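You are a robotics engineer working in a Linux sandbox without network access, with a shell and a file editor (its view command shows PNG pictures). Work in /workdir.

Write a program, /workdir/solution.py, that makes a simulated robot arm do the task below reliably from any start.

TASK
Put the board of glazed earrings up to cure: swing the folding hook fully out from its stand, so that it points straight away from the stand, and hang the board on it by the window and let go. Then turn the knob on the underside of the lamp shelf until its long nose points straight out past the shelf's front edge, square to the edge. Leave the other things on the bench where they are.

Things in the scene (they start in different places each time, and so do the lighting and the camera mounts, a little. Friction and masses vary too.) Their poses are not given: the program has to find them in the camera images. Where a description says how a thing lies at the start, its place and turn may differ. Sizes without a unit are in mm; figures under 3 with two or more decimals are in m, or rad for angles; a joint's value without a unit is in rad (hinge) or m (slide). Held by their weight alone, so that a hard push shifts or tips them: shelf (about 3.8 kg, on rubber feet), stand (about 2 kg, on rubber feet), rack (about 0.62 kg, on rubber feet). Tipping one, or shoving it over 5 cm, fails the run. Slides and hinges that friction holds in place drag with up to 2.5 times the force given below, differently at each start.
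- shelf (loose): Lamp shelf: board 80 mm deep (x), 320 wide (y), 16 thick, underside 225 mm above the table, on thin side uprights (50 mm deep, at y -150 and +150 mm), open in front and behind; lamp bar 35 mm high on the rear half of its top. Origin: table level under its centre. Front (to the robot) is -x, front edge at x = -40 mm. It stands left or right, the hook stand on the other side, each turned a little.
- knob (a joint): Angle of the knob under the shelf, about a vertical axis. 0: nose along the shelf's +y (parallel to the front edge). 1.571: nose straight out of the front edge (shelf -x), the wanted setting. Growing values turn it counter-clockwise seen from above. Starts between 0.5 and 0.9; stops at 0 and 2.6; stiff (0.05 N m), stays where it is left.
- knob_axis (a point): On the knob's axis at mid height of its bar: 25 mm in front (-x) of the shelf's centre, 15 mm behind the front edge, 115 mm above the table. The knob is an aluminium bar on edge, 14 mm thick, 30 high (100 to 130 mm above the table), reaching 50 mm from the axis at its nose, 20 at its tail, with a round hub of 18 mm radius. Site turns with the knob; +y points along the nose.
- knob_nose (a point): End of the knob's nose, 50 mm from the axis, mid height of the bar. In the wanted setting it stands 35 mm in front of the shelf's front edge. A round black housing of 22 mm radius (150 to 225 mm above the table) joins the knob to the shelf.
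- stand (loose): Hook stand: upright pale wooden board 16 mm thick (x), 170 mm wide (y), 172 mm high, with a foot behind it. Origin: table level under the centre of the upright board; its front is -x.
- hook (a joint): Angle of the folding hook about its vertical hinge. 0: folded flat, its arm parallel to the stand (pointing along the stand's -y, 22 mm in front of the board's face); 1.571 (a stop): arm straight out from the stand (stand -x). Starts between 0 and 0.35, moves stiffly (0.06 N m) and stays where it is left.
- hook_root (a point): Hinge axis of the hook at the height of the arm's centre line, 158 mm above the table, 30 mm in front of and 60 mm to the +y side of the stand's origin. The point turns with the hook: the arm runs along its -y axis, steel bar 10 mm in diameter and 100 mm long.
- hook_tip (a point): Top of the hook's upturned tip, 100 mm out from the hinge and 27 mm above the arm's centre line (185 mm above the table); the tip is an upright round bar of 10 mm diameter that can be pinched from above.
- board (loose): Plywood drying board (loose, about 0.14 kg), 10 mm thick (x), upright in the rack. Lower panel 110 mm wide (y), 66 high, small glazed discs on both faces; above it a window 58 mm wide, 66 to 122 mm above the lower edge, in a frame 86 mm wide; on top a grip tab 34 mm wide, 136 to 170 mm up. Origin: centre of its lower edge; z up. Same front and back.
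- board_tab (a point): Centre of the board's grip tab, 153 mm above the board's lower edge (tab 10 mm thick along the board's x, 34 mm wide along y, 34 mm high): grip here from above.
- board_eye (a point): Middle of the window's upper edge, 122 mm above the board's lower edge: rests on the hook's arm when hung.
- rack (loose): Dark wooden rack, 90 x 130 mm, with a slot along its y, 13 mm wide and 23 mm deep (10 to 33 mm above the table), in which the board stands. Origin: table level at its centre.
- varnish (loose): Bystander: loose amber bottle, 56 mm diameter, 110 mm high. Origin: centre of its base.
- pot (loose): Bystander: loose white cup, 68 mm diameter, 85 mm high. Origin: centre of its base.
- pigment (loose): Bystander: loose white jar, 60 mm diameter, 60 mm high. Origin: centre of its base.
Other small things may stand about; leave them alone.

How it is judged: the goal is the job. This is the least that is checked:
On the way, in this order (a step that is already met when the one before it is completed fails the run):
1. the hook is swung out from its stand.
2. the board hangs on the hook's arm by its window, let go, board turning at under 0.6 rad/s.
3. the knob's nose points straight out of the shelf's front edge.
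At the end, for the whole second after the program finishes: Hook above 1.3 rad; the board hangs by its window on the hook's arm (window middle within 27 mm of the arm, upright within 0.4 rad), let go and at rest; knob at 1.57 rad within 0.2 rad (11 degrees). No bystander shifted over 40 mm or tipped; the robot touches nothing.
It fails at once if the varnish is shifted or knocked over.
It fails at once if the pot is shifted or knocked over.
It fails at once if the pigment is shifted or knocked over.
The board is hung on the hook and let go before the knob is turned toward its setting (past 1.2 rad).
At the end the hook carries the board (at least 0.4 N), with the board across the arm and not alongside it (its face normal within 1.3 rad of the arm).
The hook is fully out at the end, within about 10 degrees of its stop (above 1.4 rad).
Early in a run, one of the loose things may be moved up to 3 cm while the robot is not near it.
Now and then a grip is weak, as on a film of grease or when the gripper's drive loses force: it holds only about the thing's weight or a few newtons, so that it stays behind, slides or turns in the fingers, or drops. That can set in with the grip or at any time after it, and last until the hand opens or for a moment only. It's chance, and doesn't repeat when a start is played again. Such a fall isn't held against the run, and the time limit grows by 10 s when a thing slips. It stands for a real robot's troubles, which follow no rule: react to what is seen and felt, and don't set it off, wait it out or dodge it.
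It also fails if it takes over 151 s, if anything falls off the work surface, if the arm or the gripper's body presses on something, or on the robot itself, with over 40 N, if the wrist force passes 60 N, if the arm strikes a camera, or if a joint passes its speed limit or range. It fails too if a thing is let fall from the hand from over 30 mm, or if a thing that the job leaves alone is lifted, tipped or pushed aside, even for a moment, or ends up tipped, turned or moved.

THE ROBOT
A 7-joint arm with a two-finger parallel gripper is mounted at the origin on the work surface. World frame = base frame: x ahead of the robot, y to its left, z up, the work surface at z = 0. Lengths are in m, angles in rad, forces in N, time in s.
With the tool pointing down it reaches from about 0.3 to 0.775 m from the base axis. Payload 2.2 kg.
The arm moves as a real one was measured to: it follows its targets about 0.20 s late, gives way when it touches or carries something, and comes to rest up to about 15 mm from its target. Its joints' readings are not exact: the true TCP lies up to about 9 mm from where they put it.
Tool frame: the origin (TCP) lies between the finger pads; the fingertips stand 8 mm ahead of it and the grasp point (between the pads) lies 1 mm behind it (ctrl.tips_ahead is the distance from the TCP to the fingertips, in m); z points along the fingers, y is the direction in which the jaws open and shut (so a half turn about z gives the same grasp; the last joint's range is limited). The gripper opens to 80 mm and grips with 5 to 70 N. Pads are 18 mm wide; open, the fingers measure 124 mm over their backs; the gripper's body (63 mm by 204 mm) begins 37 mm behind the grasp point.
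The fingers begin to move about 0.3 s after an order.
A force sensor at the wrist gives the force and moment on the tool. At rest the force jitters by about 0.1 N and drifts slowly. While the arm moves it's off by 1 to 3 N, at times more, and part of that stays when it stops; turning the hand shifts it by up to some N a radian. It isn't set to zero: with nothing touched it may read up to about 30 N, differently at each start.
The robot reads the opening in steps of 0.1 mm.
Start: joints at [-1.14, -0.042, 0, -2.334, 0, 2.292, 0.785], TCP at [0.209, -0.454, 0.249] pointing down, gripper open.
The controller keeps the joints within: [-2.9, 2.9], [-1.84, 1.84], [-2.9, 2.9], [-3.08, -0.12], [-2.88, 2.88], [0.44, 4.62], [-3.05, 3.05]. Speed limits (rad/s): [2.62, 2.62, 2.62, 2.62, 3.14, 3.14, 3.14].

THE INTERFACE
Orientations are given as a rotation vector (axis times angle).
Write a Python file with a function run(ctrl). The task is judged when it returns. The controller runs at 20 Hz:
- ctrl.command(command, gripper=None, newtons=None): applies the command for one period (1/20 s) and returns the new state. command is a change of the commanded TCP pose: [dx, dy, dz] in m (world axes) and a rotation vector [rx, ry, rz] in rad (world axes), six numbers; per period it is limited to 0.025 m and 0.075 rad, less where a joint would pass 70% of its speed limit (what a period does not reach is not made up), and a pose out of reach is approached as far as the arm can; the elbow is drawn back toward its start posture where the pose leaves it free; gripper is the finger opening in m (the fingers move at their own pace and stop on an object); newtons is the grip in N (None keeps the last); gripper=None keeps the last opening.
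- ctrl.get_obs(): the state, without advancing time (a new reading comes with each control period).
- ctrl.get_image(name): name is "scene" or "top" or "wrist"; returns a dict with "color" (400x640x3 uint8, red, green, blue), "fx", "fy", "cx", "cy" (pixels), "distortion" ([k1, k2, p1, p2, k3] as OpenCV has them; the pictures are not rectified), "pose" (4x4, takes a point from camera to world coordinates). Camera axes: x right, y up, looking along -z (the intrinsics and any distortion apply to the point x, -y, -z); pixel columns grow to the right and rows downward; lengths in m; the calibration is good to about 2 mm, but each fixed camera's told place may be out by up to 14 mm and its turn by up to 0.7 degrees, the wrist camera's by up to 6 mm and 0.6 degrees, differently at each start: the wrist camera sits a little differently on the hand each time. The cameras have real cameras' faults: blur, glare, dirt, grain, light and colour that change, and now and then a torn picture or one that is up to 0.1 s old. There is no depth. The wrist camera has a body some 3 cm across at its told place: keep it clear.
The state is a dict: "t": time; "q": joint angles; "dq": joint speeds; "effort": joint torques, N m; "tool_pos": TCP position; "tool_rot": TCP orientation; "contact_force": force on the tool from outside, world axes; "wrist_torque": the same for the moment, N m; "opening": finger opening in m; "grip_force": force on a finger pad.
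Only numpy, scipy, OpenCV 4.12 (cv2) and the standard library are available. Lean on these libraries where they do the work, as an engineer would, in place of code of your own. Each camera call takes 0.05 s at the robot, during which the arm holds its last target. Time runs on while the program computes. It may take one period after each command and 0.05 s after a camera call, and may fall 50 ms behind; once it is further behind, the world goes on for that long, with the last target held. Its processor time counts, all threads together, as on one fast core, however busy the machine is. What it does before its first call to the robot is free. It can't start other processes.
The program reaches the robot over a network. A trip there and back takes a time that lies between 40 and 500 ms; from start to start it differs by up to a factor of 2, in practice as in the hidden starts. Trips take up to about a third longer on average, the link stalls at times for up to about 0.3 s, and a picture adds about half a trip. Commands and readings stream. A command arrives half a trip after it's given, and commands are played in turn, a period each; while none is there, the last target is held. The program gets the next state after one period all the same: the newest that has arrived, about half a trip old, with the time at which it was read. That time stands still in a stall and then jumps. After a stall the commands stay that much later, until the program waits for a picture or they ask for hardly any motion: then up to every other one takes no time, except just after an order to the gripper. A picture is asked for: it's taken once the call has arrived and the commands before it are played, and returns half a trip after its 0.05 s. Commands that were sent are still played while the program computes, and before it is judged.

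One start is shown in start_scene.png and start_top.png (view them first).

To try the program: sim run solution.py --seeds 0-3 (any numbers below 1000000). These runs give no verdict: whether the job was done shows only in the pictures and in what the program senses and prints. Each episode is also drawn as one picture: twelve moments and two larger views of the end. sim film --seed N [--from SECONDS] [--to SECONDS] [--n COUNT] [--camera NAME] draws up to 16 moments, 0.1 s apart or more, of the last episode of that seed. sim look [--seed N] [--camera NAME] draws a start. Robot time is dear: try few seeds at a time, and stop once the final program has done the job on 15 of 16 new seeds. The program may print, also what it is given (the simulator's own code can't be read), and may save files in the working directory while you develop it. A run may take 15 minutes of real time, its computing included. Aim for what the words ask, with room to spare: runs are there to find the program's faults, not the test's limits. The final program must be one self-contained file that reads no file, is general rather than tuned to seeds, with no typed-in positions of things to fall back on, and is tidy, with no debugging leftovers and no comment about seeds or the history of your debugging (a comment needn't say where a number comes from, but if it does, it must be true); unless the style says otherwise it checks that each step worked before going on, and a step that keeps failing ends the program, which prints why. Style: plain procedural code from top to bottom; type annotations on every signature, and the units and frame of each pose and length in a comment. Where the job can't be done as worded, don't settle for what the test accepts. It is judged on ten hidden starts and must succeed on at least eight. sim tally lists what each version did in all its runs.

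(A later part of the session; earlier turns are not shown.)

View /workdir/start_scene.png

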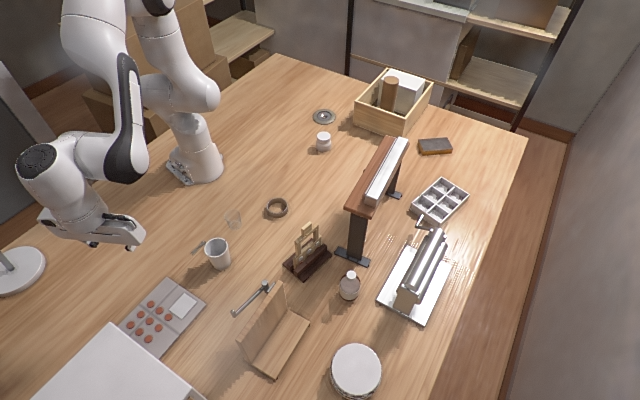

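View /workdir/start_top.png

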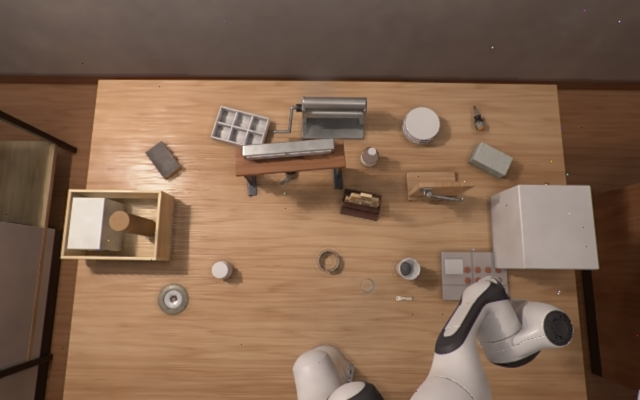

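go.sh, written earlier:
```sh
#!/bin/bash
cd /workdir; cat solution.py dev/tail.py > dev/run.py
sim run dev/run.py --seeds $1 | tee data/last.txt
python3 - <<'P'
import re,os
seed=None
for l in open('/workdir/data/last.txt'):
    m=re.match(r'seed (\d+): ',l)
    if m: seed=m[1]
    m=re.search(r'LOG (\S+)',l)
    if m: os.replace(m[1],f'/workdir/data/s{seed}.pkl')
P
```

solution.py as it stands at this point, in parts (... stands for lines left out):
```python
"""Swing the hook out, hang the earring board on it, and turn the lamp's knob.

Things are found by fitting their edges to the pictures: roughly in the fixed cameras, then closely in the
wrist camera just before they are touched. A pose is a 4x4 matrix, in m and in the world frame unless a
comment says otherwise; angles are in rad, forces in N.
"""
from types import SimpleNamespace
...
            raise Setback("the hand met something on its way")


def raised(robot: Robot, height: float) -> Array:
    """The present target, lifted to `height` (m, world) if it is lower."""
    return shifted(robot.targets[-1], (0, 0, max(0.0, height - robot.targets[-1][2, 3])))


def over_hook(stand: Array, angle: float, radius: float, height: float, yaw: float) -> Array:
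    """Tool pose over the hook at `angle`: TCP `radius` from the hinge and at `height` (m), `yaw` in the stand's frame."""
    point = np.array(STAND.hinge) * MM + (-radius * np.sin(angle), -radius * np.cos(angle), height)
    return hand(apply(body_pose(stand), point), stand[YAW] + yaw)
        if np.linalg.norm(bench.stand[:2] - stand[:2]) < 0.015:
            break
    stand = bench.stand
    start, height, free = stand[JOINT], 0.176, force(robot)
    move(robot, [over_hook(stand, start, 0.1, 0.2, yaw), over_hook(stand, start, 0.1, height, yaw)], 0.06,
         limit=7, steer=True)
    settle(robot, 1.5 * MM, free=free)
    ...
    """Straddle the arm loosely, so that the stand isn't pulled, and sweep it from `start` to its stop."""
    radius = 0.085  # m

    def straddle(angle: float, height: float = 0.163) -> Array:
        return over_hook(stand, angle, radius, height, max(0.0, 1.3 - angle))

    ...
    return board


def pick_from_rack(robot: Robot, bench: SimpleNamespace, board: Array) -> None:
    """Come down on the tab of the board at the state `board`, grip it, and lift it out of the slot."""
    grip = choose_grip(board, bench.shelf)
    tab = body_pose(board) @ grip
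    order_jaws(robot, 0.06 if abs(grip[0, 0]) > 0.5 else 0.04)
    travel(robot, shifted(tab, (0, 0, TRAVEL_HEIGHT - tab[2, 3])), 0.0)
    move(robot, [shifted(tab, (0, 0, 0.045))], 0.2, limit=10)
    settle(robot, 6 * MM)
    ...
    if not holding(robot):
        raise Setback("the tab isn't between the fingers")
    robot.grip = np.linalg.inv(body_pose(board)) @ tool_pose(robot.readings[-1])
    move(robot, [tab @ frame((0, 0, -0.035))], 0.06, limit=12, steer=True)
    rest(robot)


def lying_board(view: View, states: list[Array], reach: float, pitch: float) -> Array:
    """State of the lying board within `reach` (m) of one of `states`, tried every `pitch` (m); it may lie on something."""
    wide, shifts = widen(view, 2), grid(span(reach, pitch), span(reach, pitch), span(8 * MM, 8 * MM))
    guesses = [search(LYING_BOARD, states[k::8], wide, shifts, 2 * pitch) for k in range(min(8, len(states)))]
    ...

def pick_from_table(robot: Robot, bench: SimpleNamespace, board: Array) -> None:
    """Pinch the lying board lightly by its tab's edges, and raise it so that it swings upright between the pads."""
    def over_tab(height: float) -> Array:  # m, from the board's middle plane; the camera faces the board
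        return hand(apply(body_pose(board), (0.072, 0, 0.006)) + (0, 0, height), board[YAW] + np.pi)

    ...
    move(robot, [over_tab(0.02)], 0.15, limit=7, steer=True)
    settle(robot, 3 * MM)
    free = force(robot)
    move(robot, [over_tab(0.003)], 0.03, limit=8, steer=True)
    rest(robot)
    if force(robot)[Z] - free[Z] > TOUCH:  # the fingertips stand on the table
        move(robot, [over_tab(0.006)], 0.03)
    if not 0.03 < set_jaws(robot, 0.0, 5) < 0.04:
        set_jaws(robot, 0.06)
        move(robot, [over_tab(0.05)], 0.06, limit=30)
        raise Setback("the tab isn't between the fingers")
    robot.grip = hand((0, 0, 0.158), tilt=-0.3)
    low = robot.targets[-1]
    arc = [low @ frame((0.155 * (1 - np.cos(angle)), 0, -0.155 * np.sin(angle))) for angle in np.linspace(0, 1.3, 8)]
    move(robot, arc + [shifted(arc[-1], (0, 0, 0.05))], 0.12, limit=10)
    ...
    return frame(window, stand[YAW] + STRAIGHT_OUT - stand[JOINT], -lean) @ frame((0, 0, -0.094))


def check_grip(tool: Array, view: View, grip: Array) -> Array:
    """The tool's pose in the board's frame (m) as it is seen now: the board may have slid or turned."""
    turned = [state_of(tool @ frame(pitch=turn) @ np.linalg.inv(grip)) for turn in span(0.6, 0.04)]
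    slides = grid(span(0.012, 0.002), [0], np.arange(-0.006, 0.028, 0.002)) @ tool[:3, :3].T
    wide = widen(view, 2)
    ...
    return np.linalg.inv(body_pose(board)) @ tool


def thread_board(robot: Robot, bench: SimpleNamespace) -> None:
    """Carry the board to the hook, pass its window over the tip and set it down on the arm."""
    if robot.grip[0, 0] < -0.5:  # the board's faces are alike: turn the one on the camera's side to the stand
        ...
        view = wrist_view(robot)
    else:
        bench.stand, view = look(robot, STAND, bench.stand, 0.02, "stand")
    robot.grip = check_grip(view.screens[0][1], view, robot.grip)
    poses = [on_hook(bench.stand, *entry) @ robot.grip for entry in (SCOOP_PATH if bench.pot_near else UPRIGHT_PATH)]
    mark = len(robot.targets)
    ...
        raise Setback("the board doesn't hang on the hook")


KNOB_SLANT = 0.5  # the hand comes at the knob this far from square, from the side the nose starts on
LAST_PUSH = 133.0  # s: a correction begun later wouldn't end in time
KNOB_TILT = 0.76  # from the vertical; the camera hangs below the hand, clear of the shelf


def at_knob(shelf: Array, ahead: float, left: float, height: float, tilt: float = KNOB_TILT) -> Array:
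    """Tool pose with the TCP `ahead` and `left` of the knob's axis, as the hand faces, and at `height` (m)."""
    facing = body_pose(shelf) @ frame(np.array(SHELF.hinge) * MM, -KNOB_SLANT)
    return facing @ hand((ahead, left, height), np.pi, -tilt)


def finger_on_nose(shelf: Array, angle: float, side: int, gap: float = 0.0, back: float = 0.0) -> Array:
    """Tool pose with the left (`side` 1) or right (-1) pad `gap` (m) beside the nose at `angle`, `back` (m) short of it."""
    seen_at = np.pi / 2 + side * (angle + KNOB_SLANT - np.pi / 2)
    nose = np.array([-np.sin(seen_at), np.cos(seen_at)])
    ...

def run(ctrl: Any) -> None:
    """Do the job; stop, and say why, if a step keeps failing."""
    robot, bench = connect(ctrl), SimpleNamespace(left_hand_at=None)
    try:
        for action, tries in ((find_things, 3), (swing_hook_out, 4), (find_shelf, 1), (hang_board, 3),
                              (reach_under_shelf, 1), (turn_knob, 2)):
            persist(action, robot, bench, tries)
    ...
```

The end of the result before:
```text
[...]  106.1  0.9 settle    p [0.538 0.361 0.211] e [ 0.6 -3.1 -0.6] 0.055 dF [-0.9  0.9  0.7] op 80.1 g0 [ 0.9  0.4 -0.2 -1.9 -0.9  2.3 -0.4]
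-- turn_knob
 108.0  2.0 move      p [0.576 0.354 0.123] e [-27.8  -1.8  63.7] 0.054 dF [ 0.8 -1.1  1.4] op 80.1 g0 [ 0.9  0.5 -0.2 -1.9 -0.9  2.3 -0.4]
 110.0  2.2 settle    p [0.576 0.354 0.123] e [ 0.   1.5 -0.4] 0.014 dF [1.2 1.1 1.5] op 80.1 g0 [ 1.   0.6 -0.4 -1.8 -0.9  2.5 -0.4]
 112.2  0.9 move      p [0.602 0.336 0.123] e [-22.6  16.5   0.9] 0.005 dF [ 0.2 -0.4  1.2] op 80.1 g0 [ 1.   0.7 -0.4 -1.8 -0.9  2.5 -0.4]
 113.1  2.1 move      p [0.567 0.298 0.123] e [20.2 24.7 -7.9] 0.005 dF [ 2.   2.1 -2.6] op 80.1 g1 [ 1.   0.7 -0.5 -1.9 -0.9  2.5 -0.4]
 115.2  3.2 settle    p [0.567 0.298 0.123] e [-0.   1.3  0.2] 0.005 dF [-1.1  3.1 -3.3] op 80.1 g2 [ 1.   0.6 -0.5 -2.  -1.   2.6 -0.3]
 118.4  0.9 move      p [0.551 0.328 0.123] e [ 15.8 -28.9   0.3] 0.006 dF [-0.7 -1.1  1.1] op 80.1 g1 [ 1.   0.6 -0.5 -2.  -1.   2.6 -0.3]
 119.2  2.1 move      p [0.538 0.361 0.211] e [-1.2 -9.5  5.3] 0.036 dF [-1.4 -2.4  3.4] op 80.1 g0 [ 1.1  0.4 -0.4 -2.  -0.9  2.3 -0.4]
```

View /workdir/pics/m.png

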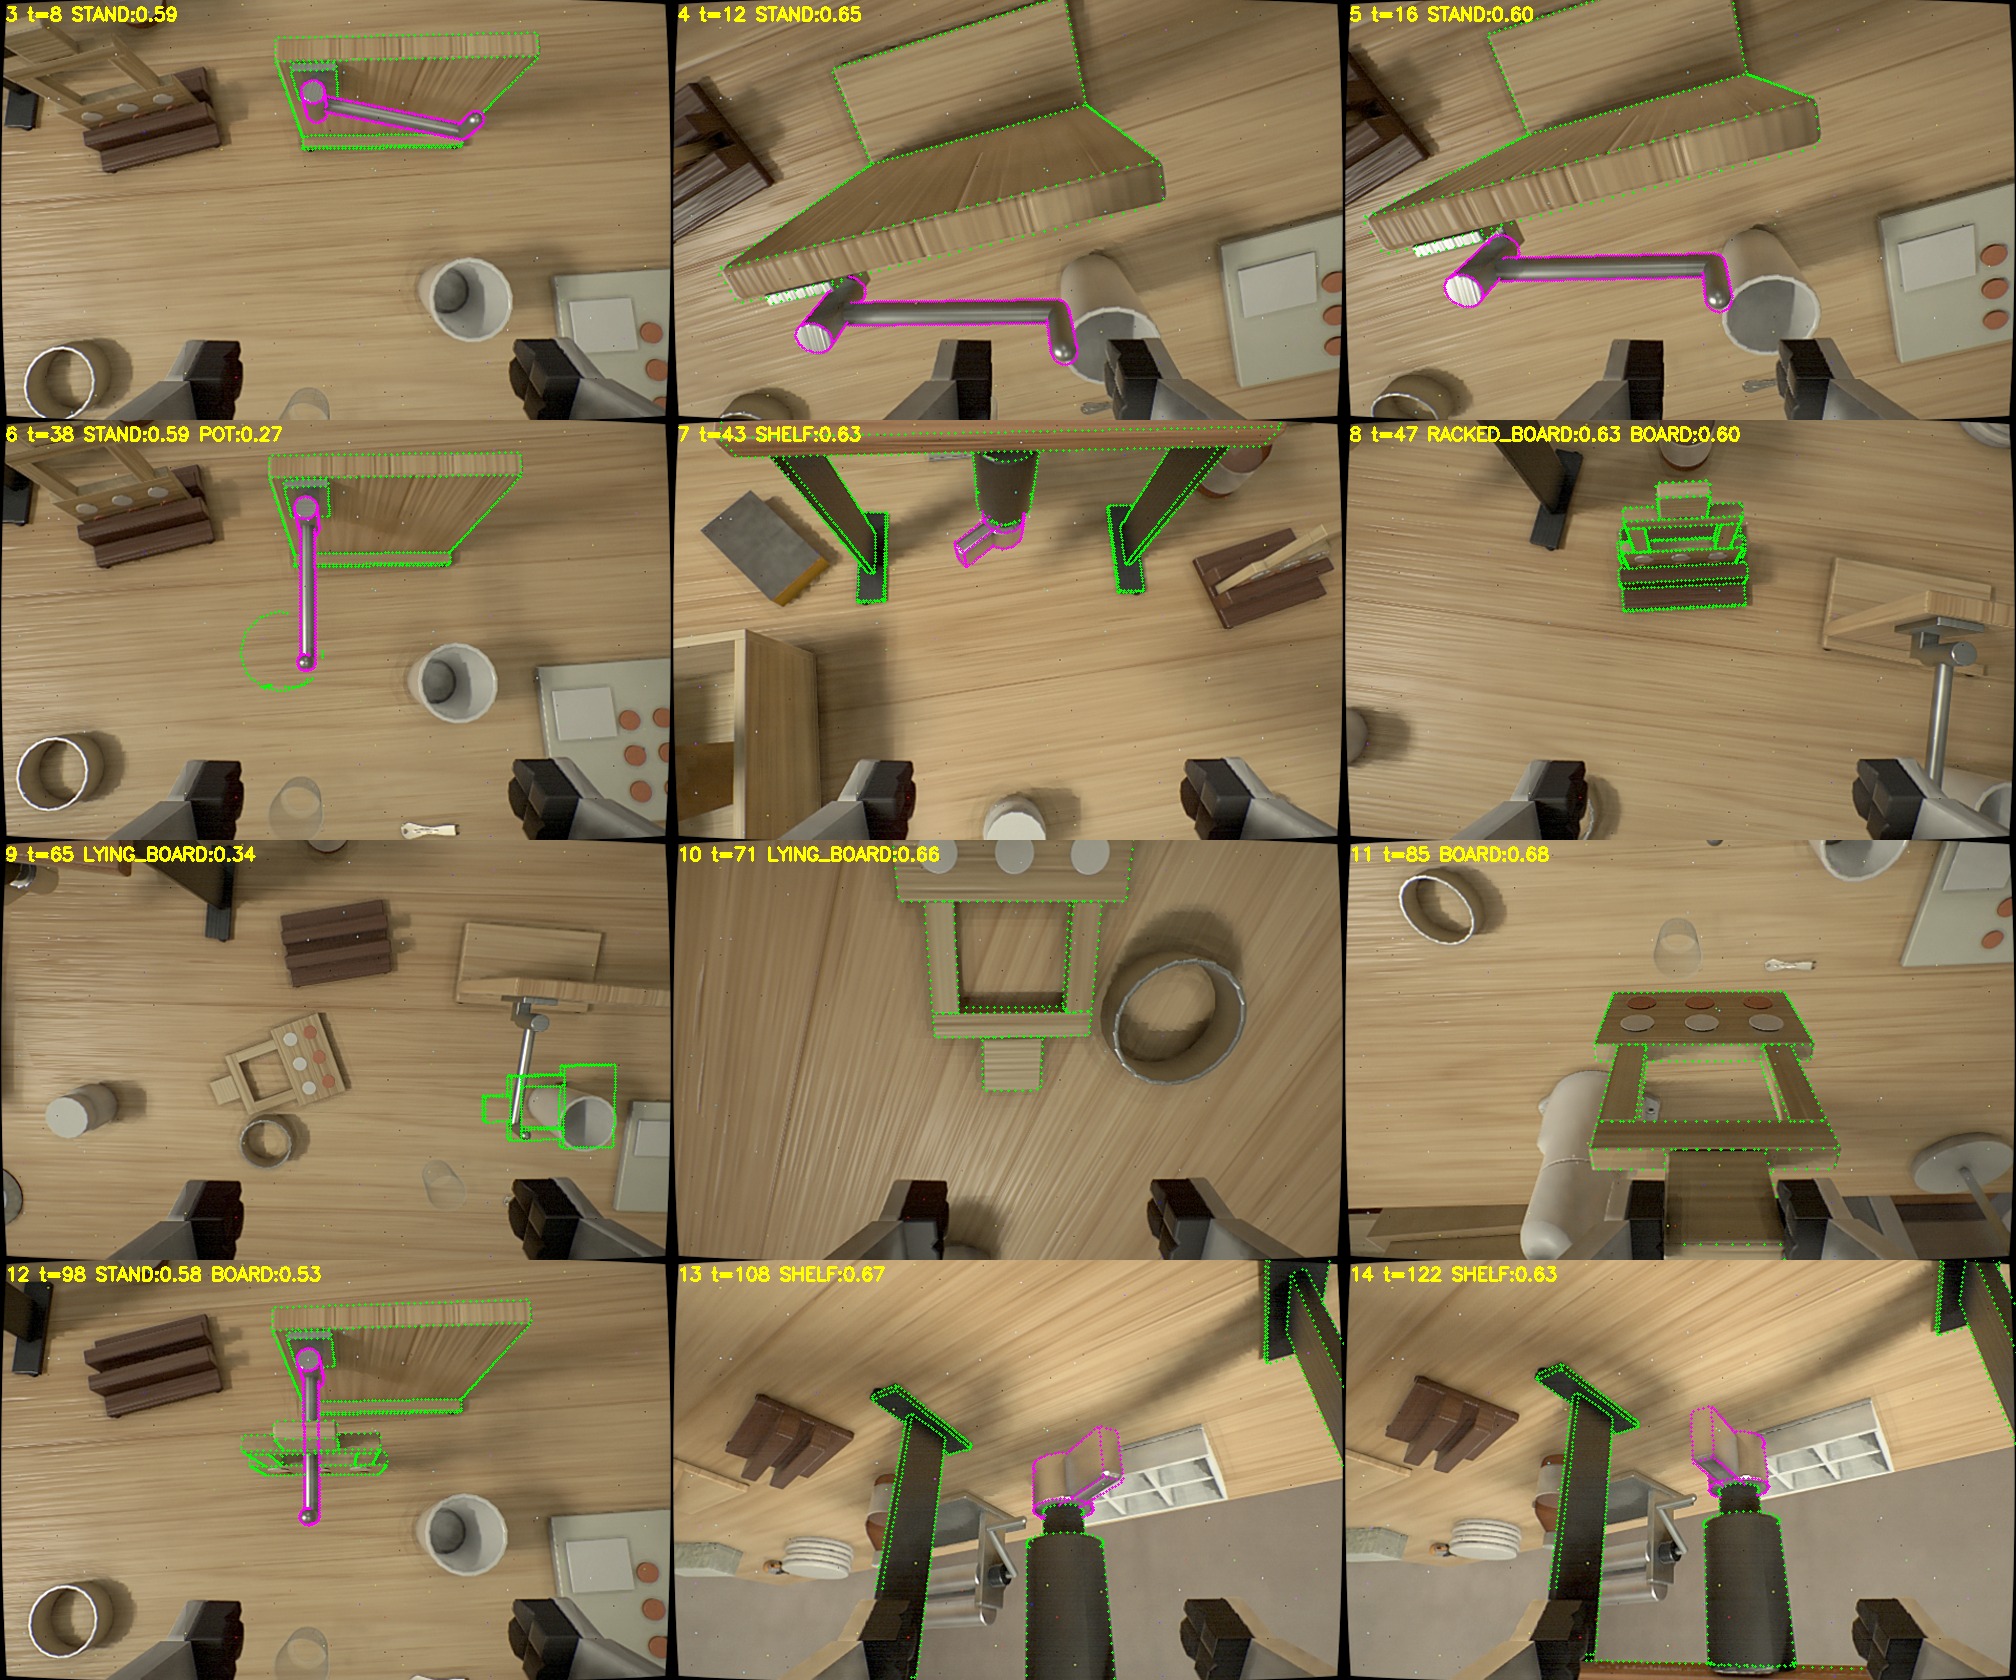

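```bash
cd /workdir && python3 - <<'E'
s=open('solution.py').read()
def rep(a,b):
    global s
    assert s.count(a)==1,(s.count(a),a)
    s=s.replace(a,b)
# move check_grip ahead of its first use
i=s.index("def check_grip");j=s.index("def thread_board");cg=s[i:j];s=s[:i]+s[j:]
cg=cg.replace('''def check_grip(tool: Array, view: View, grip: Array) -> Array:''','def check_grip(view: View, grip: Array) -> Array:')
cg=cg.replace('''    turned = [''','''    tool = view.screens[0][1]  # the fingers' pose
    turned = [''')
rep("def pick_from_rack",cg+"def pick_from_rack")
rep("check_grip(view.screens[0][1], view, robot.grip)","check_grip(view, robot.grip)")
rep('''    move(robot, [tab @ frame((0, 0, -0.035))], 0.06, limit=12, steer=True)
    rest(robot)
''','''    move(robot, [tab @ frame((0, 0, -0.022))], 0.05, limit=12, steer=True)  # the board stays within the slot
    rest(robot)
    view = wrist_view(robot)
    view.screens.append((Part(RACK_BOXES, []), body_pose(bench.racks[0])))
    slid = check_grip(view, robot.grip)[2, 3] - robot.grip[2, 3]
    if slid > 6 * MM or robot.readings[-1]["grip_force"] < 20:
        robot.grip = None
        move(robot, [tab @ frame((0, 0, -slid))], 0.05, limit=30)
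        set_jaws(robot, opening)
        raise Setback("the grip on the board is weak")
''')
rep('''    order_jaws(robot, 0.06 if abs(grip[0, 0]) > 0.5 else 0.04)
''','''    opening = 0.06 if abs(grip[0, 0]) > 0.5 else 0.04  # m
    order_jaws(robot, opening)
''')
rep('grip it, and lift it out of the slot."""','grip it, and lift it a little to try the grip."""')
rep("over_tab(0.003)","over_tab(0.005)");rep("over_tab(0.006)], 0.03","over_tab(0.008)], 0.03")
rep("(hang_board, 3)","(hang_board, 4)")
rep('''tried every `pitch` (m); it may lie on something."""''','''tried every `pitch` (m)."""''')
rep('''def over_tab(height: float) -> Array:  # m, from the board's middle plane; the camera faces the board''','''def over_tab(height: float) -> Array:  # m above the tab's middle; the camera is over the board''')
rep("    robot.grip = hand((0, 0, 0.158), tilt=-0.3)\n","    robot.grip = hand((0, 0, 0.158), tilt=-0.3)  # friction stops the swing a little short\n")
rep('''    robot, bench = connect(ctrl), SimpleNamespace(left_hand_at=None)
''','''    robot = connect(ctrl)
    bench = SimpleNamespace(  # what is known about the things; the steps fill it in
        stand=None, shelf=None,  # their states
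        shelves=[], racks=[],  # likely states, best first
        pot_near=False,  # whether the pot stands in the board's way to the hook
        left_hand_at=None)  # m, world: where the TCP was when the board last left the fingers
''')
rep('''    def straddle(angle: float, height: float = 0.163) -> Array:''','''    def straddle(angle: float, height: float = 0.163) -> Array:  # m, stand's frame''')
rep("    start, height, free = stand[JOINT], 0.176, force(robot)\n","    start, free = stand[JOINT], force(robot)\n    height = 0.176  # m, stand's frame\n")
rep('''Things are found by fitting''','''Things are found by fitting''')
rep('''A pose is a 4x4 matrix, in m and in the world frame unless a
comment says otherwise; angles are in rad, forces in N.''','''A pose is a 4x4 matrix. Poses and lengths are in m and in the world
frame unless a comment says otherwise; angles are in rad, forces in N, speeds in m/s and rad/s.''')
rep("KNOB_SLANT = 0.5  # the","KNOB_SLANT = 0.5  # rad: the")
rep('''LAST_PUSH = 133.0  # s: a correction begun later wouldn't end in time
KNOB_TILT = 0.76  # from the vertical; the camera hangs below the hand, clear of the shelf
''','''KNOB_TILT = 0.76  # rad from the vertical; the camera hangs below the hand, clear of the shelf
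LAST_PUSH = 133.0  # s: a correction begun later wouldn't end in time
''')
rep("height: float, tilt: float = KNOB_TILT) -> Array:","height: float) -> Array:");rep("np.pi, -tilt)","np.pi, -KNOB_TILT)")
rep('''"""Tool pose over the hook at `angle`: TCP `radius` from the hinge and at `height` (m), `yaw` in the stand's frame."""''','''"""World tool pose over the hook at `angle`; `radius` from the hinge, `height` (m), `yaw`: stand's frame."""''')
rep('''"""Tool pose with the left (`side` 1) or right (-1) pad `gap` (m) beside the nose at `angle`, `back` (m) short of it."""''','''"""World tool pose with the left (`side` 1) or right (-1) pad `gap` beside the nose and `back` short of it (m)."""''')
rep('''"""Tool pose with the TCP `ahead`''','''"""World tool pose with the TCP `ahead`''')
open('solution.py','w').write(s)
E
awk 'length>120{print FILENAME": "FNR": "length}' solution.py; python3 -m pyflakes solution.py 2>&1 | head; sed -n '/^# -* the job/,$p' solution.py; dev/go.sh 103-106
```

```text
solution.py: 941: 122
# ---------------------------------------------------------------- the job

# Where the tool stands to look at each thing; m, that thing's frame.
STAND_VIEWPOINT = hand((-0.17, 0.03, 0.30), tilt=0.52)
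RACK_VIEWPOINT = hand((-0.15, 0, 0.30), tilt=0.5)
SHELF_VIEWPOINT = hand((-0.21, 0, 0.31), tilt=0.6)
HOOK_GAP = 0.034  # m between the pads while they stand either side of the hook
STRAIGHT_OUT = np.pi / 2  # the hook's stop, and the knob's wanted setting


def find_things(robot: Robot, bench: SimpleNamespace) -> None:
    """Calibrate the wrist camera, list likely places of the things, and find the stand."""
    pictures, times = [], []
    for name in ("top", "scene", "wrist"):
        pictures.append(robot.ctrl.get_image(name))
        times.append(robot.ctrl.get_obs()["t"])
    trip = np.clip((np.diff(times).min() - 0.05) / 1.5, 0.04, 0.55)  # s: a picture takes 1.5 trips and 0.05 s
    robot.delay = trip + 0.25
    robot.readings.append(reading := robot.ctrl.get_obs())
    top, scene, wrist = map(make_view, pictures)
    robot.camera_fix, seen = calibrate_wrist(wrist, tool_pose(reading), reading["opening"])
    if seen < SEEN:
        raise Setback("the fingers aren't seen clearly")
    top, scene = widen(top, 1), widen(scene, 1)
    bench.shelves = survey(SHELF, 0.7 * np.eye(7)[JOINT], 0.85, top, scene)
    bench.racks = survey(RACKED_BOARD, 0.01 * np.eye(7)[Z], 1.0, top, scene)
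    stands = survey(STAND, 0.17 * np.eye(7)[JOINT], 0.5, top, scene)
    bench.stand = find(robot, STAND, stands, STAND_VIEWPOINT, "stand")[0]


def over_hook(stand: Array, angle: float, radius: float, height: float, yaw: float) -> Array:
    """World tool pose over the hook at `angle`; `radius` from the hinge, `height` (m), `yaw`: stand's frame."""
    point = np.array(STAND.hinge) * MM + (-radius * np.sin(angle), -radius * np.cos(angle), height)
    return hand(apply(body_pose(stand), point), stand[YAW] + yaw)


def pull_hook(robot: Robot, bench: SimpleNamespace) -> float:
    """Pinch the tip along the arm, as no finger fits behind it, and draw it out; returns the angle reached."""
    yaw = -0.15 - bench.stand[JOINT] / 2
    order_jaws(robot, HOOK_GAP)
    for _ in range(2):  # the stand may have been moved since it was seen
        stand = bench.stand
        move(robot, [over_hook(stand, stand[JOINT], 0.1, 0.22, yaw)])
        settle(robot, 6 * MM)
        bench.stand = look(robot, STAND, stand, 0.04, "stand")[0]
        if np.linalg.norm(bench.stand[:2] - stand[:2]) < 0.015:
            break
    stand = bench.stand
    start, free = stand[JOINT], force(robot)
    height = 0.176  # m, stand's frame
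    move(robot, [over_hook(stand, start, 0.1, 0.2, yaw), over_hook(stand, start, 0.1, height, yaw)], 0.06,
         limit=7, steer=True)
    settle(robot, 1.5 * MM, free=free)
    if force(robot)[Z] - free[Z] > TOUCH:
        height += 0.005  # a finger rests on the arm
        move(robot, [over_hook(stand, start, 0.1, height, yaw)], 0.04)
    if not 7 * MM < set_jaws(robot, 0.0, 12) < 13 * MM:
        raise Setback("the hook's tip isn't between the fingers")
    arc = [over_hook(stand, angle, 0.1, height, yaw) for angle in np.linspace(start, max(0.7, start + 0.3), 8)]
    move(robot, arc, 0.05, limit=10)
    rest(robot)
    if not holding(robot):
        raise Setback("the hook's tip slid out of the fingers")
    tip = apply(np.linalg.inv(body_pose(stand)), robot.readings[-1]["tool_pos"]) - np.array(STAND.hinge) * MM
    return float(np.arctan2(-tip[X], -tip[Y]))


def sweep_hook(robot: Robot, stand: Array, start: float) -> None:
    """Straddle the arm loosely, so that the stand isn't pulled, and sweep it from `start` to its stop."""
    radius = 0.085  # m

    def straddle(angle: float, height: float = 0.163) -> Array:  # m, stand's frame
        return over_hook(stand, angle, radius, height, max(0.0, 1.3 - angle))

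    set_jaws(robot, HOOK_GAP)
    move(robot, [raised(robot, 0.2), straddle(start, 0.2)], 0.15, 1.3)
    settle(robot, 6 * MM, 1)
    free = force(robot)
    move(robot, [straddle(start)], 0.06, limit=7, steer=True)
    end = STRAIGHT_OUT + np.arcsin((HOOK_GAP / 2 - 3 * MM) / radius)
    move(robot, [straddle(angle) for angle in np.linspace(start, end, 10)[1:]], 0.045, limit=9, steer=True)
    settle(robot, 2.5 * MM, 2, free)
    move(robot, [straddle(STRAIGHT_OUT)], 0.06)


def look_at_stand(robot: Robot, bench: SimpleNamespace) -> View:
    """Rise from the hook with the jaws apart, and locate the stand and hook again."""
    move(robot, [raised(robot, 0.245)], 0.12)
    order_jaws(robot, OPEN)
    travel(robot, look_from(bench.stand, STAND_VIEWPOINT), 0.245)
    settle(robot, 20 * MM)
    bench.stand, view = look(robot, STAND, bench.stand, 0.035, "stand")
    return view


def swing_hook_out(robot: Robot, bench: SimpleNamespace) -> None:
    """Bring the hook to its stop, see that it is there, and note whether the pot is near its tip."""
    try:
        angle = bench.stand[JOINT]
        if angle < 0.55:
            angle = pull_hook(robot, bench)
        sweep_hook(robot, bench.stand, angle)
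    except Setback as setback:
        print(setback)
        set_jaws(robot, HOOK_GAP)
    view = look_at_stand(robot, bench)
    if bench.stand[JOINT] < STRAIGHT_OUT - 0.07:
        raise Setback(f"the hook stands at {bench.stand[JOINT]:.2f} rad")
    stand, hook = part_poses(STAND, bench.stand)
    view = view._replace(screens=view.screens + [(HOOK_ROOM, hook)])
    places = grid(np.arange(-0.205, -0.09, 0.003), 0.06 + span(0.11, 0.003), [0])  # m, stand's frame
    pot = search(POT, [np.zeros(7)], widen(view, 1), apply(stand, places), 4 * MM)
    pot = refine(POT, pot, view, np.array([0.005, 0.005, 0.005, 0, 0, 0, 0]))
    bench.pot_near = support(POT, pot, view)[0] > SEEN


def find_shelf(robot: Robot, bench: SimpleNamespace) -> None:
    """Locate the shelf, which the hand has to keep clear of from here on."""
    bench.shelf = find(robot, SHELF, bench.shelves, SHELF_VIEWPOINT, "shelf")[0]


def clearance(tool: Array, part: Part, pose: Array) -> float:
    """Least distance (m) from the gripper's body and the camera to the boxes of a part at `pose`."""
    body = grid(span(31.5, 31.5), span(102, 12), [-104, -80, -60, -38])  # mm, tool frame
    camera = grid(80 + span(18, 18), -12 + span(18, 18), -84 + span(18, 18))
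    points = apply(np.linalg.inv(pose) @ tool, np.vstack([body, camera]) * MM)
    bounds = np.reshape(part.boxes, (-1, 1, 3, 2)) * MM
    return np.linalg.norm(points - np.clip(points, bounds[..., 0], bounds[..., 1]), axis=2).min()


def choose_grip(board: Array, shelf: Array) -> Array:
    """Tool pose on the tab in the board's frame (m): across its faces, or its edges if the shelf is in the way."""
    grips = [hand((0, 0, 0.148), yaw) for yaw in (np.pi / 2, -np.pi / 2, 0.0, np.pi)]
    room = [min(clearance(shifted(body_pose(board) @ grip, (0, 0, rise)), SHELF.body, body_pose(shelf))
                for rise in (0, 0.03, 0.06)) for grip in grips]
    return grips[int(np.argmax(np.minimum(room, 0.025) - [0, 0.002, 0.012, 0.013]))]


def board_in_rack(rack: Array, view: View) -> Array:
    """State of the board, which may lean or sit anywhere along the slot."""
    view = view._replace(screens=view.screens + [(Part(RACK_BOXES, []), body_pose(rack))])
    along_slot = np.outer(span(0.03, 2 * MM), body_pose(rack)[:3, 1])
    board = search(BOARD, variants([rack], PITCH, span(0.16, 0.016)), widen(view, 1), along_slot, 4 * MM)
    board = refine(BOARD, board, view, [0.002, 0.002, 0.003, 0.01, 0.03, 0.02, 0])
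    if support(BOARD, board, view)[0] < SEEN:
        raise Setback("the board isn't seen in the rack")
    return board


def check_grip(view: View, grip: Array) -> Array:
    """The tool's pose in the board's frame (m) as it is seen now: the board may have slid or turned."""
    tool = view.screens[0][1]  # the fingers' pose
    turned = [state_of(tool @ frame(pitch=turn) @ np.linalg.inv(grip)) for turn in span(0.6, 0.04)]
    slides = grid(span(0.012, 0.002), [0], np.arange(-0.006, 0.028, 0.002)) @ tool[:3, :3].T
    wide = widen(view, 2)
    guesses = [search(BOARD, turned[k:k + 4], wide, slides, 4 * MM) for k in range(0, len(turned), 4)]
    best = max(guesses, key=lambda guess: evidence(BOARD, guess, wide))
    firm, slipped = (refine(BOARD, guess, view, [0.003] * 3 + [0.02] * 3 + [0], 2 * MM)
                     for guess in (state_of(tool @ np.linalg.inv(grip)), best))
    board = slipped if evidence(BOARD, slipped, view) > 1.15 * evidence(BOARD, firm, view) else firm
    return np.linalg.inv(body_pose(board)) @ tool


def pick_from_rack(robot: Robot, bench: SimpleNamespace, board: Array) -> None:
    """Come down on the tab of the board at the state `board`, grip it, and lift it a little to try the grip."""
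    grip = choose_grip(board, bench.shelf)
    tab = body_pose(board) @ grip
    opening = 0.06 if abs(grip[0, 0]) > 0.5 else 0.04  # m
    order_jaws(robot, opening)
    travel(robot, shifted(tab, (0, 0, TRAVEL_HEIGHT - tab[2, 3])), 0.0)
    move(robot, [shifted(tab, (0, 0, 0.045))], 0.2, limit=10)
    settle(robot, 6 * MM)
    free = force(robot)
    move(robot, [tab], 0.06, limit=8, steer=True)
    settle(robot, 2.5 * MM, free=free)
    set_jaws(robot, 0.0, 50)
    if not holding(robot):
        raise Setback("the tab isn't between the fingers")
    robot.grip = np.linalg.inv(body_pose(board)) @ tool_pose(robot.readings[-1])
    move(robot, [tab @ frame((0, 0, -0.022))], 0.05, limit=12, steer=True)  # the board stays within the slot
    rest(robot)
    view = wrist_view(robot)
    view.screens.append((Part(RACK_BOXES, []), body_pose(bench.racks[0])))
    slid = check_grip(view, robot.grip)[2, 3] - robot.grip[2, 3]
    if slid > 6 * MM or robot.readings[-1]["grip_force"] < 20:
        robot.grip = None
        move(robot, [tab @ frame((0, 0, -slid))], 0.05, limit=30)
        set_jaws(robot, opening)
        raise Setback("the grip on the board is weak")


def lying_board(view: View, states: list[Array], reach: float, pitch: float) -> Array:
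    """State of the lying board within `reach` (m) of one of `states`, tried every `pitch` (m)."""
    wide, shifts = widen(view, 2), grid(span(reach, pitch), span(reach, pitch), span(8 * MM, 8 * MM))
    guesses = [search(LYING_BOARD, states[k::8], wide, shifts, 2 * pitch) for k in range(min(8, len(states)))]
    fits = [refine(LYING_BOARD, guess, view, [0.006, 0.006, 0.008, 0.1, 0.1, 0.05, 0], reaches=(5, 3, 1.2))
            for guess in guesses]
    board = max(fits, key=lambda fit: evidence(LYING_BOARD, fit, view))
    if support(LYING_BOARD, board, view)[0] < SEEN:
        raise Setback("the board isn't seen lying on the table")
    return board


def board_on_table(robot: Robot, spot: Array) -> Array:
    """State of the lying board, which fell from over `spot` (m, world)."""
    travel(robot, frame((spot[X], spot[Y], 0), np.arctan2(spot[Y], spot[X])) @ hand((-0.09, 0, 0.42), tilt=0.25))
    settle(robot, 20 * MM)
    turned = variants([np.r_[spot[:2], 0.005, 0, 0, 0, 0]], YAW, span(np.pi, 0.1))
    return lying_board(wrist_view(robot), turned, 0.28, 8 * MM)


def pick_from_table(robot: Robot, bench: SimpleNamespace, board: Array) -> None:
    """Pinch the lying board lightly by its tab's edges, and raise it so that it swings upright between the pads."""
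    def over_tab(height: float) -> Array:  # m above the tab's middle; the camera is over the board
        return hand(apply(body_pose(board), (0.072, 0, 0.006)) + (0, 0, height), board[YAW] + np.pi)

    stand, hook = part_poses(STAND, bench.stand)
    for obstacle in ((SHELF.body, body_pose(bench.shelf)), (STAND.body, stand), (HOOK_ROOM, hook)):
        if min(clearance(over_tab(height), *obstacle) for height in np.arange(0, 0.25, 0.02)) < 0.008:
            raise Setback("the board lies where the hand can't get at it")
    order_jaws(robot, 0.06)
    travel(robot, over_tab(TRAVEL_HEIGHT), 0.0)
    move(robot, [over_tab(0.13)], 0.2, limit=10)
    settle(robot, 15 * MM)
    board = lying_board(wrist_view(robot), variants([board], YAW, span(0.06, 0.03)), 0.024, 3 * MM)
    move(robot, [over_tab(0.02)], 0.15, limit=7, steer=True)
    settle(robot, 3 * MM)
    free = force(robot)
    move(robot, [over_tab(0.005)], 0.03, limit=8, steer=True)
    rest(robot)
    if force(robot)[Z] - free[Z] > TOUCH:  # the fingertips stand on the table
        move(robot, [over_tab(0.008)], 0.03)
    if not 0.03 < set_jaws(robot, 0.0, 5) < 0.04:
        set_jaws(robot, 0.06)
        move(robot, [over_tab(0.05)], 0.06, limit=30)
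        raise Setback("the tab isn't between the fingers")
    robot.grip = hand((0, 0, 0.158), tilt=-0.3)  # friction stops the swing a little short
    low = robot.targets[-1]
    arc = [low @ frame((0.155 * (1 - np.cos(angle)), 0, -0.155 * np.sin(angle))) for angle in np.linspace(0, 1.3, 8)]
    move(robot, arc + [shifted(arc[-1], (0, 0, 0.05))], 0.12, limit=10)
    rest(robot)
    order_jaws(robot, 0.0, 50)


def fetch_board(robot: Robot, bench: SimpleNamespace) -> None:
    """Take the board from the rack or, if it has fallen and isn't there, from the table."""
    order_jaws(robot, OPEN)
    if bench.left_hand_at is None or np.linalg.norm(bench.left_hand_at[:2] - bench.racks[0][:2]) < 0.03:
        try:
            rack, view = find(robot, RACKED_BOARD, bench.racks, RACK_VIEWPOINT, "rack")
            board = board_in_rack(rack, view)
        except Setback:
            if bench.left_hand_at is None:
                raise
        else:
            bench.racks = [rack]
            return pick_from_rack(robot, bench, board)
    pick_from_table(robot, bench, board_on_table(robot, bench.left_hand_at))


# Poses of the board on its way onto the hook: the place of the window's centre along the arm from the tip's
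# axis and its height (mm, stand's frame), and the lean of the board's top away from the stand (rad).
ABOVE_HOOK = (-65, 295, 0)
UPRIGHT_PATH = [(-28, 285, 0), (-28, 169, 0), (25, 169, 0), (50, 158, 0), (50, 137, 0)]
# Leaning, the board slides in under the arm with its lower edge higher than the pot.
SCOOP_PATH = [(-75, 260, 0.5), (-75, 205, 0.75), (-24, 160, 0.75), (-10, 165, 0.6), (11, 168.5, 0.38),
              (57, 169, 0), (57, 137, 0)]


def on_hook(stand: Array, along: float, height: float, lean: float) -> Array:
    """World pose of the board for one entry of a path onto the hook."""
    arm = part_poses(STAND, stand)[1]
    window = apply(arm, np.array([0, along - 100, height]) * MM)
    return frame(window, stand[YAW] + STRAIGHT_OUT - stand[JOINT], -lean) @ frame((0, 0, -0.094))


def thread_board(robot: Robot, bench: SimpleNamespace) -> None:
    """Carry the board to the hook, pass its window over the tip and set it down on the arm."""
    if robot.grip[0, 0] < -0.5:  # the board's faces are alike: turn the one on the camera's side to the stand
        robot.grip = frame(yaw=np.pi) @ robot.grip
    above = on_hook(bench.stand, *ABOVE_HOOK) @ robot.grip
    travel(robot, above, above[2, 3])
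    settle(robot, 15 * MM)
    if robot.grip[0, 0] > 0.5:  # held by its edges, the board hides the hook
        view = wrist_view(robot)
    else:
        bench.stand, view = look(robot, STAND, bench.stand, 0.02, "stand")
    robot.grip = check_grip(view, robot.grip)
    poses = [on_hook(bench.stand, *entry) @ robot.grip for entry in (SCOOP_PATH if bench.pot_near else UPRIGHT_PATH)]
    mark = len(robot.targets)
    try:
        move(robot, poses[:2], 0.12, 0.7, limit=8, steer=True)
        settle(robot, 3 * MM)
        free = force(robot)
        move(robot, poses[2:], 0.04, 0.3, limit=8, steer=True)
        settle(robot, 3 * MM, 1, free)
        if np.linalg.norm((force(robot) - free)[:2]) > 6:
            raise Setback("the board is caught on the hook")
    except Setback:
        if holding(robot):
            retrace(robot, mark)
        raise


def board_hangs(robot: Robot, bench: SimpleNamespace) -> bool:
    """Whether the board is seen hanging by its window somewhere along the hook's arm."""
    if bench.left_hand_at is None or np.linalg.norm(bench.left_hand_at - on_hook(bench.stand, 40, 260, 0)[:3, 3]) > 0.075:
        return False  # it didn't leave the hand over the arm
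    view = look_at_stand(robot, bench)
    stand = bench.stand
    view = view._replace(screens=view.screens + [(STAND.hinged, part_poses(STAND, stand)[1])])
    eye = on_hook(stand, 50, 135, 0) @ frame((0, 0, 0.122))
    poses = [eye @ frame(yaw=yaw, roll=roll) @ frame((0, 0, -0.122)) for yaw, roll in grid(*[span(0.3, 0.1)] * 2)]
    shifts = grid(span(0.04, 2 * MM), span(0.024, 2 * MM), [0]) @ eye[:3, :3].T
    board = search(BOARD, [state_of(pose) for pose in poses], widen(view, 2), shifts, 8 * MM)
    board = refine(BOARD, board, view, [0.005, 0.005, 0.003, 0.05, 0.03, 0.05, 0])
    return support(BOARD, board, view)[0] > SEEN


def hang_board(robot: Robot, bench: SimpleNamespace) -> None:
    """Fetch the board unless it is in the hand already, hang it, let go, and see that it hangs."""
    try:
        if robot.grip is None:
            if board_hangs(robot, bench):  # the last look may have been wrong
                return
            fetch_board(robot, bench)
        thread_board(robot, bench)
    except Setback as setback:
        if robot.grip is None or holding(robot):
            raise
        print(setback)
    held = next(reading for reading in reversed(robot.readings) if reading["opening"] > 7 * MM)
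    bench.left_hand_at, robot.grip = held["tool_pos"], None
    set_jaws(robot, held["opening"] + 0.018)
    if not board_hangs(robot, bench):
        raise Setback("the board doesn't hang on the hook")


KNOB_SLANT = 0.5  # rad: the hand comes at the knob this far from square, from the side the nose starts on
KNOB_TILT = 0.76  # rad from the vertical; the camera hangs below the hand, clear of the shelf
LAST_PUSH = 133.0  # s: a correction begun later wouldn't end in time


def at_knob(shelf: Array, ahead: float, left: float, height: float) -> Array:
    """World tool pose with the TCP `ahead` and `left` of the knob's axis, as the hand faces, and at `height` (m)."""
    facing = body_pose(shelf) @ frame(np.array(SHELF.hinge) * MM, -KNOB_SLANT)
    return facing @ hand((ahead, left, height), np.pi, -KNOB_TILT)


def finger_on_nose(shelf: Array, angle: float, side: int, gap: float = 0.0, back: float = 0.0) -> Array:
    """World tool pose with the left (`side` 1) or right (-1) pad `gap` beside the nose and `back` short of it (m)."""
    seen_at = np.pi / 2 + side * (angle + KNOB_SLANT - np.pi / 2)
    nose = np.array([-np.sin(seen_at), np.cos(seen_at)])
    corner = 50 * nose + 9 * np.array([nose[1], -nose[0]])  # mm, as the hand faces
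    tip = (corner + 11 * (np.array([1, 0]) if seen_at < np.pi / 2 else -nose)) * MM
    return at_knob(shelf, tip[0] - 0.009 - back, side * (tip[1] + gap - OPEN / 2), 0.118)


def reach_under_shelf(robot: Robot, bench: SimpleNamespace) -> None:
    """Turn the hand round and tilt it, to face the knob from a little way off."""
    viewpoint = at_knob(bench.shelf, -0.105, -0.015, 0.21)
    knob = at_knob(bench.shelf, -0.035, 0, 0)[:3, 3]
    bearing, distance = np.arctan2(knob[1], knob[0]), np.hypot(knob[0], knob[1])
    plane = frame(yaw=bearing)  # the arm's plane when it reaches for the knob
    order_jaws(robot, OPEN)
    move(robot, [plane @ hand((distance - 0.13, 0, TRAVEL_HEIGHT), np.pi / 2),
                 plane @ hand((distance - 0.13, 0, 0.31), np.pi, -0.1)], turn_rate=1.4)
    if bench.shelf[YAW] - KNOB_SLANT - bearing > -0.47:
        # The wrist has to pass through straight; it does so without flipping only within the arm's plane.
        move(robot, [plane @ hand((distance - 0.1, 0, 0.2), np.pi, -0.95)], 0.15, 0.6)
    move(robot, [viewpoint], 0.1, 0.4)
    settle(robot, 15 * MM)


def push_nose(robot: Robot, shelf: Array, aim: float, side: int) -> None:
    """Bring one finger beside the nose, push it round to the angle `aim`, and draw the finger away."""
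    start = shelf[JOINT]
    move(robot, [finger_on_nose(shelf, start, side, 0.011, 0.032)], 0.14, limit=10)
    settle(robot, 4 * MM)
    move(robot, [finger_on_nose(shelf, start, side, 0.011)], 0.05, limit=8, steer=True)
    arc = [finger_on_nose(shelf, angle, side) for angle in np.linspace(start, aim, 9)]
    move(robot, arc, 0.028, limit=12, steer=True)
    settle(robot, 2.5 * MM, 2)
    move(robot, [finger_on_nose(shelf, aim, side, 0.016), finger_on_nose(shelf, aim, side, 0.016, 0.03)], 0.08)


def turn_knob(robot: Robot, bench: SimpleNamespace) -> None:
    """Push the nose round until it is seen to point straight out; each miss corrects the next aim."""
    viewpoint, aim, pushed = robot.targets[-1], STRAIGHT_OUT, False
    for pushes in range(5):
        shelf = look(robot, SHELF, bench.shelf, 0.012, "shelf")[0]
        if np.linalg.norm(shelf[:3] - bench.shelf[:3]) > 0.016:
            raise Setback("the shelf seems to be somewhere else than before")
        bench.shelf, error = shelf, STRAIGHT_OUT - shelf[JOINT]
        if abs(error) < 0.09:
            return
        if pushes == 4 or (pushed and robot.readings[-1]["t"] > LAST_PUSH):
            break
        aim += np.clip(error, -0.15, 0.15) * pushed
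        try:
            push_nose(robot, shelf, aim, 1 if error > 0 else -1)
            pushed = True
        except Setback as setback:
            print(setback)
            pushed = False
            move(robot, [robot.targets[-1] @ frame((0, 0, -0.03))], 0.06)
        move(robot, [viewpoint], 0.15)
        rest(robot, 1.5 * MM)
    raise Setback(f"the knob stands at {bench.shelf[JOINT]:.2f} rad")


def run(ctrl: Any) -> None:
    """Do the job; stop, and say why, if a step keeps failing."""
    robot = connect(ctrl)
    bench = SimpleNamespace(  # what is known about the things; the steps fill it in
        stand=None, shelf=None,  # their states
        shelves=[], racks=[],  # likely states, best first
        pot_near=False,  # whether the pot stands in the board's way to the hook
        left_hand_at=None)  # m, world: where the TCP was when the board last left the fingers
    try:
        for action, tries in ((find_things, 3), (swing_hook_out, 4), (find_shelf, 1), (hang_board, 4),
                              (reach_under_shelf, 1), (turn_knob, 2)):
            persist(action, robot, bench, tries)
    except Setback as setback:
        print(f"Stopped: {setback}.")
    else:
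        print(f"Done: hook at {bench.stand[JOINT]:.2f} rad, board hung, knob at {bench.shelf[JOINT]:.2f} rad.")
seed 103: ran (59.69 s, 17.86 s of it while the program computed)
  peaks (forces smoothed over 0.04 s; joint_speed as a share of its limit): {'wrist_N': 2.76, 'joint_speed': 0.43}
  printed:
    the stand isn't seen where it was expected
    the stand isn't seen where it was expected
    the stand isn't seen where it was expected
    find_things: the stand wasn't found
    the stand isn't seen where it was expected
    the stand isn't seen where it was expected
    the stand isn't seen where it was expected
    find_things: the stand wasn't found
    the stand isn't seen where it was expected
    the stand isn't seen where it was expected
    the stand isn't seen where it was expected
    find_things: the stand wasn't found
    Stopped: find_things failed 3 times.
    LOG /workdir/data/r_26236742571.pkl
seed 104: ran (94.57 s, 8.82 s of it while the program computed)
  peaks (forces smoothed over 0.04 s; joint_speed as a share of its limit): {'wrist_N': 5.77, 'joint_speed': 0.7}
  printed:
      [8.6] STAND [ 0.625  0.245  0.     0.     0.    -0.044  0.278] [0.614 0.712]
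    [8.6] pull_hook
      [12.7] STAND [ 0.627  0.242  0.005  0.     0.    -0.039  0.274] [0.611 0.734]
    [19.6] sweep_hook
      [31.6] STAND [ 0.624  0.246  0.002  0.     0.    -0.041  1.569] [0.602 0.725]
      [35.9] SHELF [ 0.659 -0.19   0.001  0.     0.     0.131  0.626] [0.667 0.528]
    [35.9] hang_board
    [35.9] fetch_board
      [39.2] RACKED_BOARD [ 0.492 -0.078  0.014  0.     0.    -0.027  0.026] [0.601 0.   ]
    [39.2] pick_from_rack
    [50.6] thread_board
      [69.0] STAND [ 0.624  0.246  0.002  0.     0.    -0.041  1.568] [0.605 0.65 ]
    [69.0] reach_under_shelf
    [80.0] turn_knob
      [80.6] SHELF [ 0.656 -0.182  0.001  0.     0.     0.161  0.604] [0.616 0.549]
      [92.3] SHELF [ 0.658 -0.181  0.001  0.     0.     0.161  1.611] [0.599 0.523]
    Done: hook at 1.57 rad, board hung, knob at 1.61 rad.
    LOG /workdir/data/r_26267966856.pkl
seed 105: ran (92.89 s, 9.05 s of it while the program computed)
  peaks (forces smoothed over 0.04 s; joint_speed as a share of its limit): {'wrist_N': 6.74, 'joint_speed': 0.68}
  printed:
      [8.5] STAND [0.675 0.266 0.    0.    0.    0.009 0.208] [0.674 0.727]
    [8.5] pull_hook
      [13.4] STAND [0.678 0.262 0.005 0.    0.    0.016 0.209] [0.66  0.728]
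    [20.4] sweep_hook
      [33.6] STAND [0.675 0.266 0.001 0.    0.    0.011 1.568] [0.671 0.715]
      [38.2] SHELF [ 0.646 -0.245  0.     0.     0.     0.146  0.706] [0.653 0.561]
    [38.2] hang_board
    [38.2] fetch_board
      [41.9] RACKED_BOARD [ 0.426 -0.08   0.014  0.     0.    -0.555 -0.009] [0.611 0.   ]
    [41.9] pick_from_rack
    [52.6] thread_board
      [56.6] STAND [0.68  0.258 0.003 0.    0.    0.004 1.57 ] [0.605 0.737]
      [70.5] STAND [0.675 0.266 0.001 0.    0.    0.012 1.568] [0.655 0.647]
    [70.5] reach_under_shelf
    [78.3] turn_knob
      [78.9] SHELF [ 0.649 -0.238  0.007  0.     0.     0.174  0.694] [0.661 0.612]
      [90.6] SHELF [ 0.65  -0.238  0.007  0.     0.     0.167  1.522] [0.655 0.588]
    Done: hook at 1.57 rad, board hung, knob at 1.52 rad.
    LOG /workdir/data/r_26268695797.pkl
seed 106: ran (119.53 s, 9.97 s of it while the program computed)
  peaks (forces smoothed over 0.04 s; joint_speed as a share of its limit): {'wrist_N': 4.06, 'joint_speed': 0.7}
  printed:
      [8.2] STAND [ 0.654 -0.309  0.001  0.     0.    -0.145  0.178] [0.644 0.728]
    [8.2] pull_hook
      [12.1] STAND [ 0.656 -0.308  0.006  0.     0.    -0.138  0.176] [0.605 0.73 ]
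    [20.3] sweep_hook
      [34.7] STAND [ 0.653 -0.308  0.002  0.     0.    -0.142  1.569] [0.631 0.715]
      [39.2] SHELF [0.608 0.309 0.002 0.    0.    0.522 0.688] [0.708 0.576]
    [39.2] hang_board
    [39.2] fetch_board
      [43.0] RACKED_BOARD [0.507 0.079 0.013 0.    0.    0.032 0.03 ] [0.649 0.   ]
    [43.0] pick_from_rack
    hang_board: the grip on the board is weak
    [56.3] hang_board
    [56.3] fetch_board
      [60.4] RACKED_BOARD [0.504 0.079 0.012 0.    0.    0.026 0.072] [0.637 0.   ]
    [60.4] pick_from_rack
    [70.8] thread_board
      [75.0] STAND [ 0.655 -0.313  0.002  0.     0.    -0.143  1.571] [0.618 0.715]
      [92.7] STAND [ 0.653 -0.308  0.002  0.     0.    -0.143  1.567] [0.649 0.648]
    [92.7] reach_under_shelf
    [103.1] turn_knob
      [104.1] SHELF [0.608 0.311 0.005 0.    0.    0.535 0.655] [0.632 0.547]
      [117.2] SHELF [0.607 0.312 0.006 0.    0.    0.535 1.639] [0.667 0.526]
    Done: hook at 1.57 rad, board hung, knob at 1.64 rad.
    LOG /workdir/data/r_26305998459.pkl
seed 103 drawn, picture: /workdir/pics/film_51_103.png
seed 104 drawn, picture: /workdir/pics/film_51_104.png
seed 105 drawn, picture: /workdir/pics/film_51_105.png
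seed 106 drawn, picture: /workdir/pics/film_51_106.png
4 run
```

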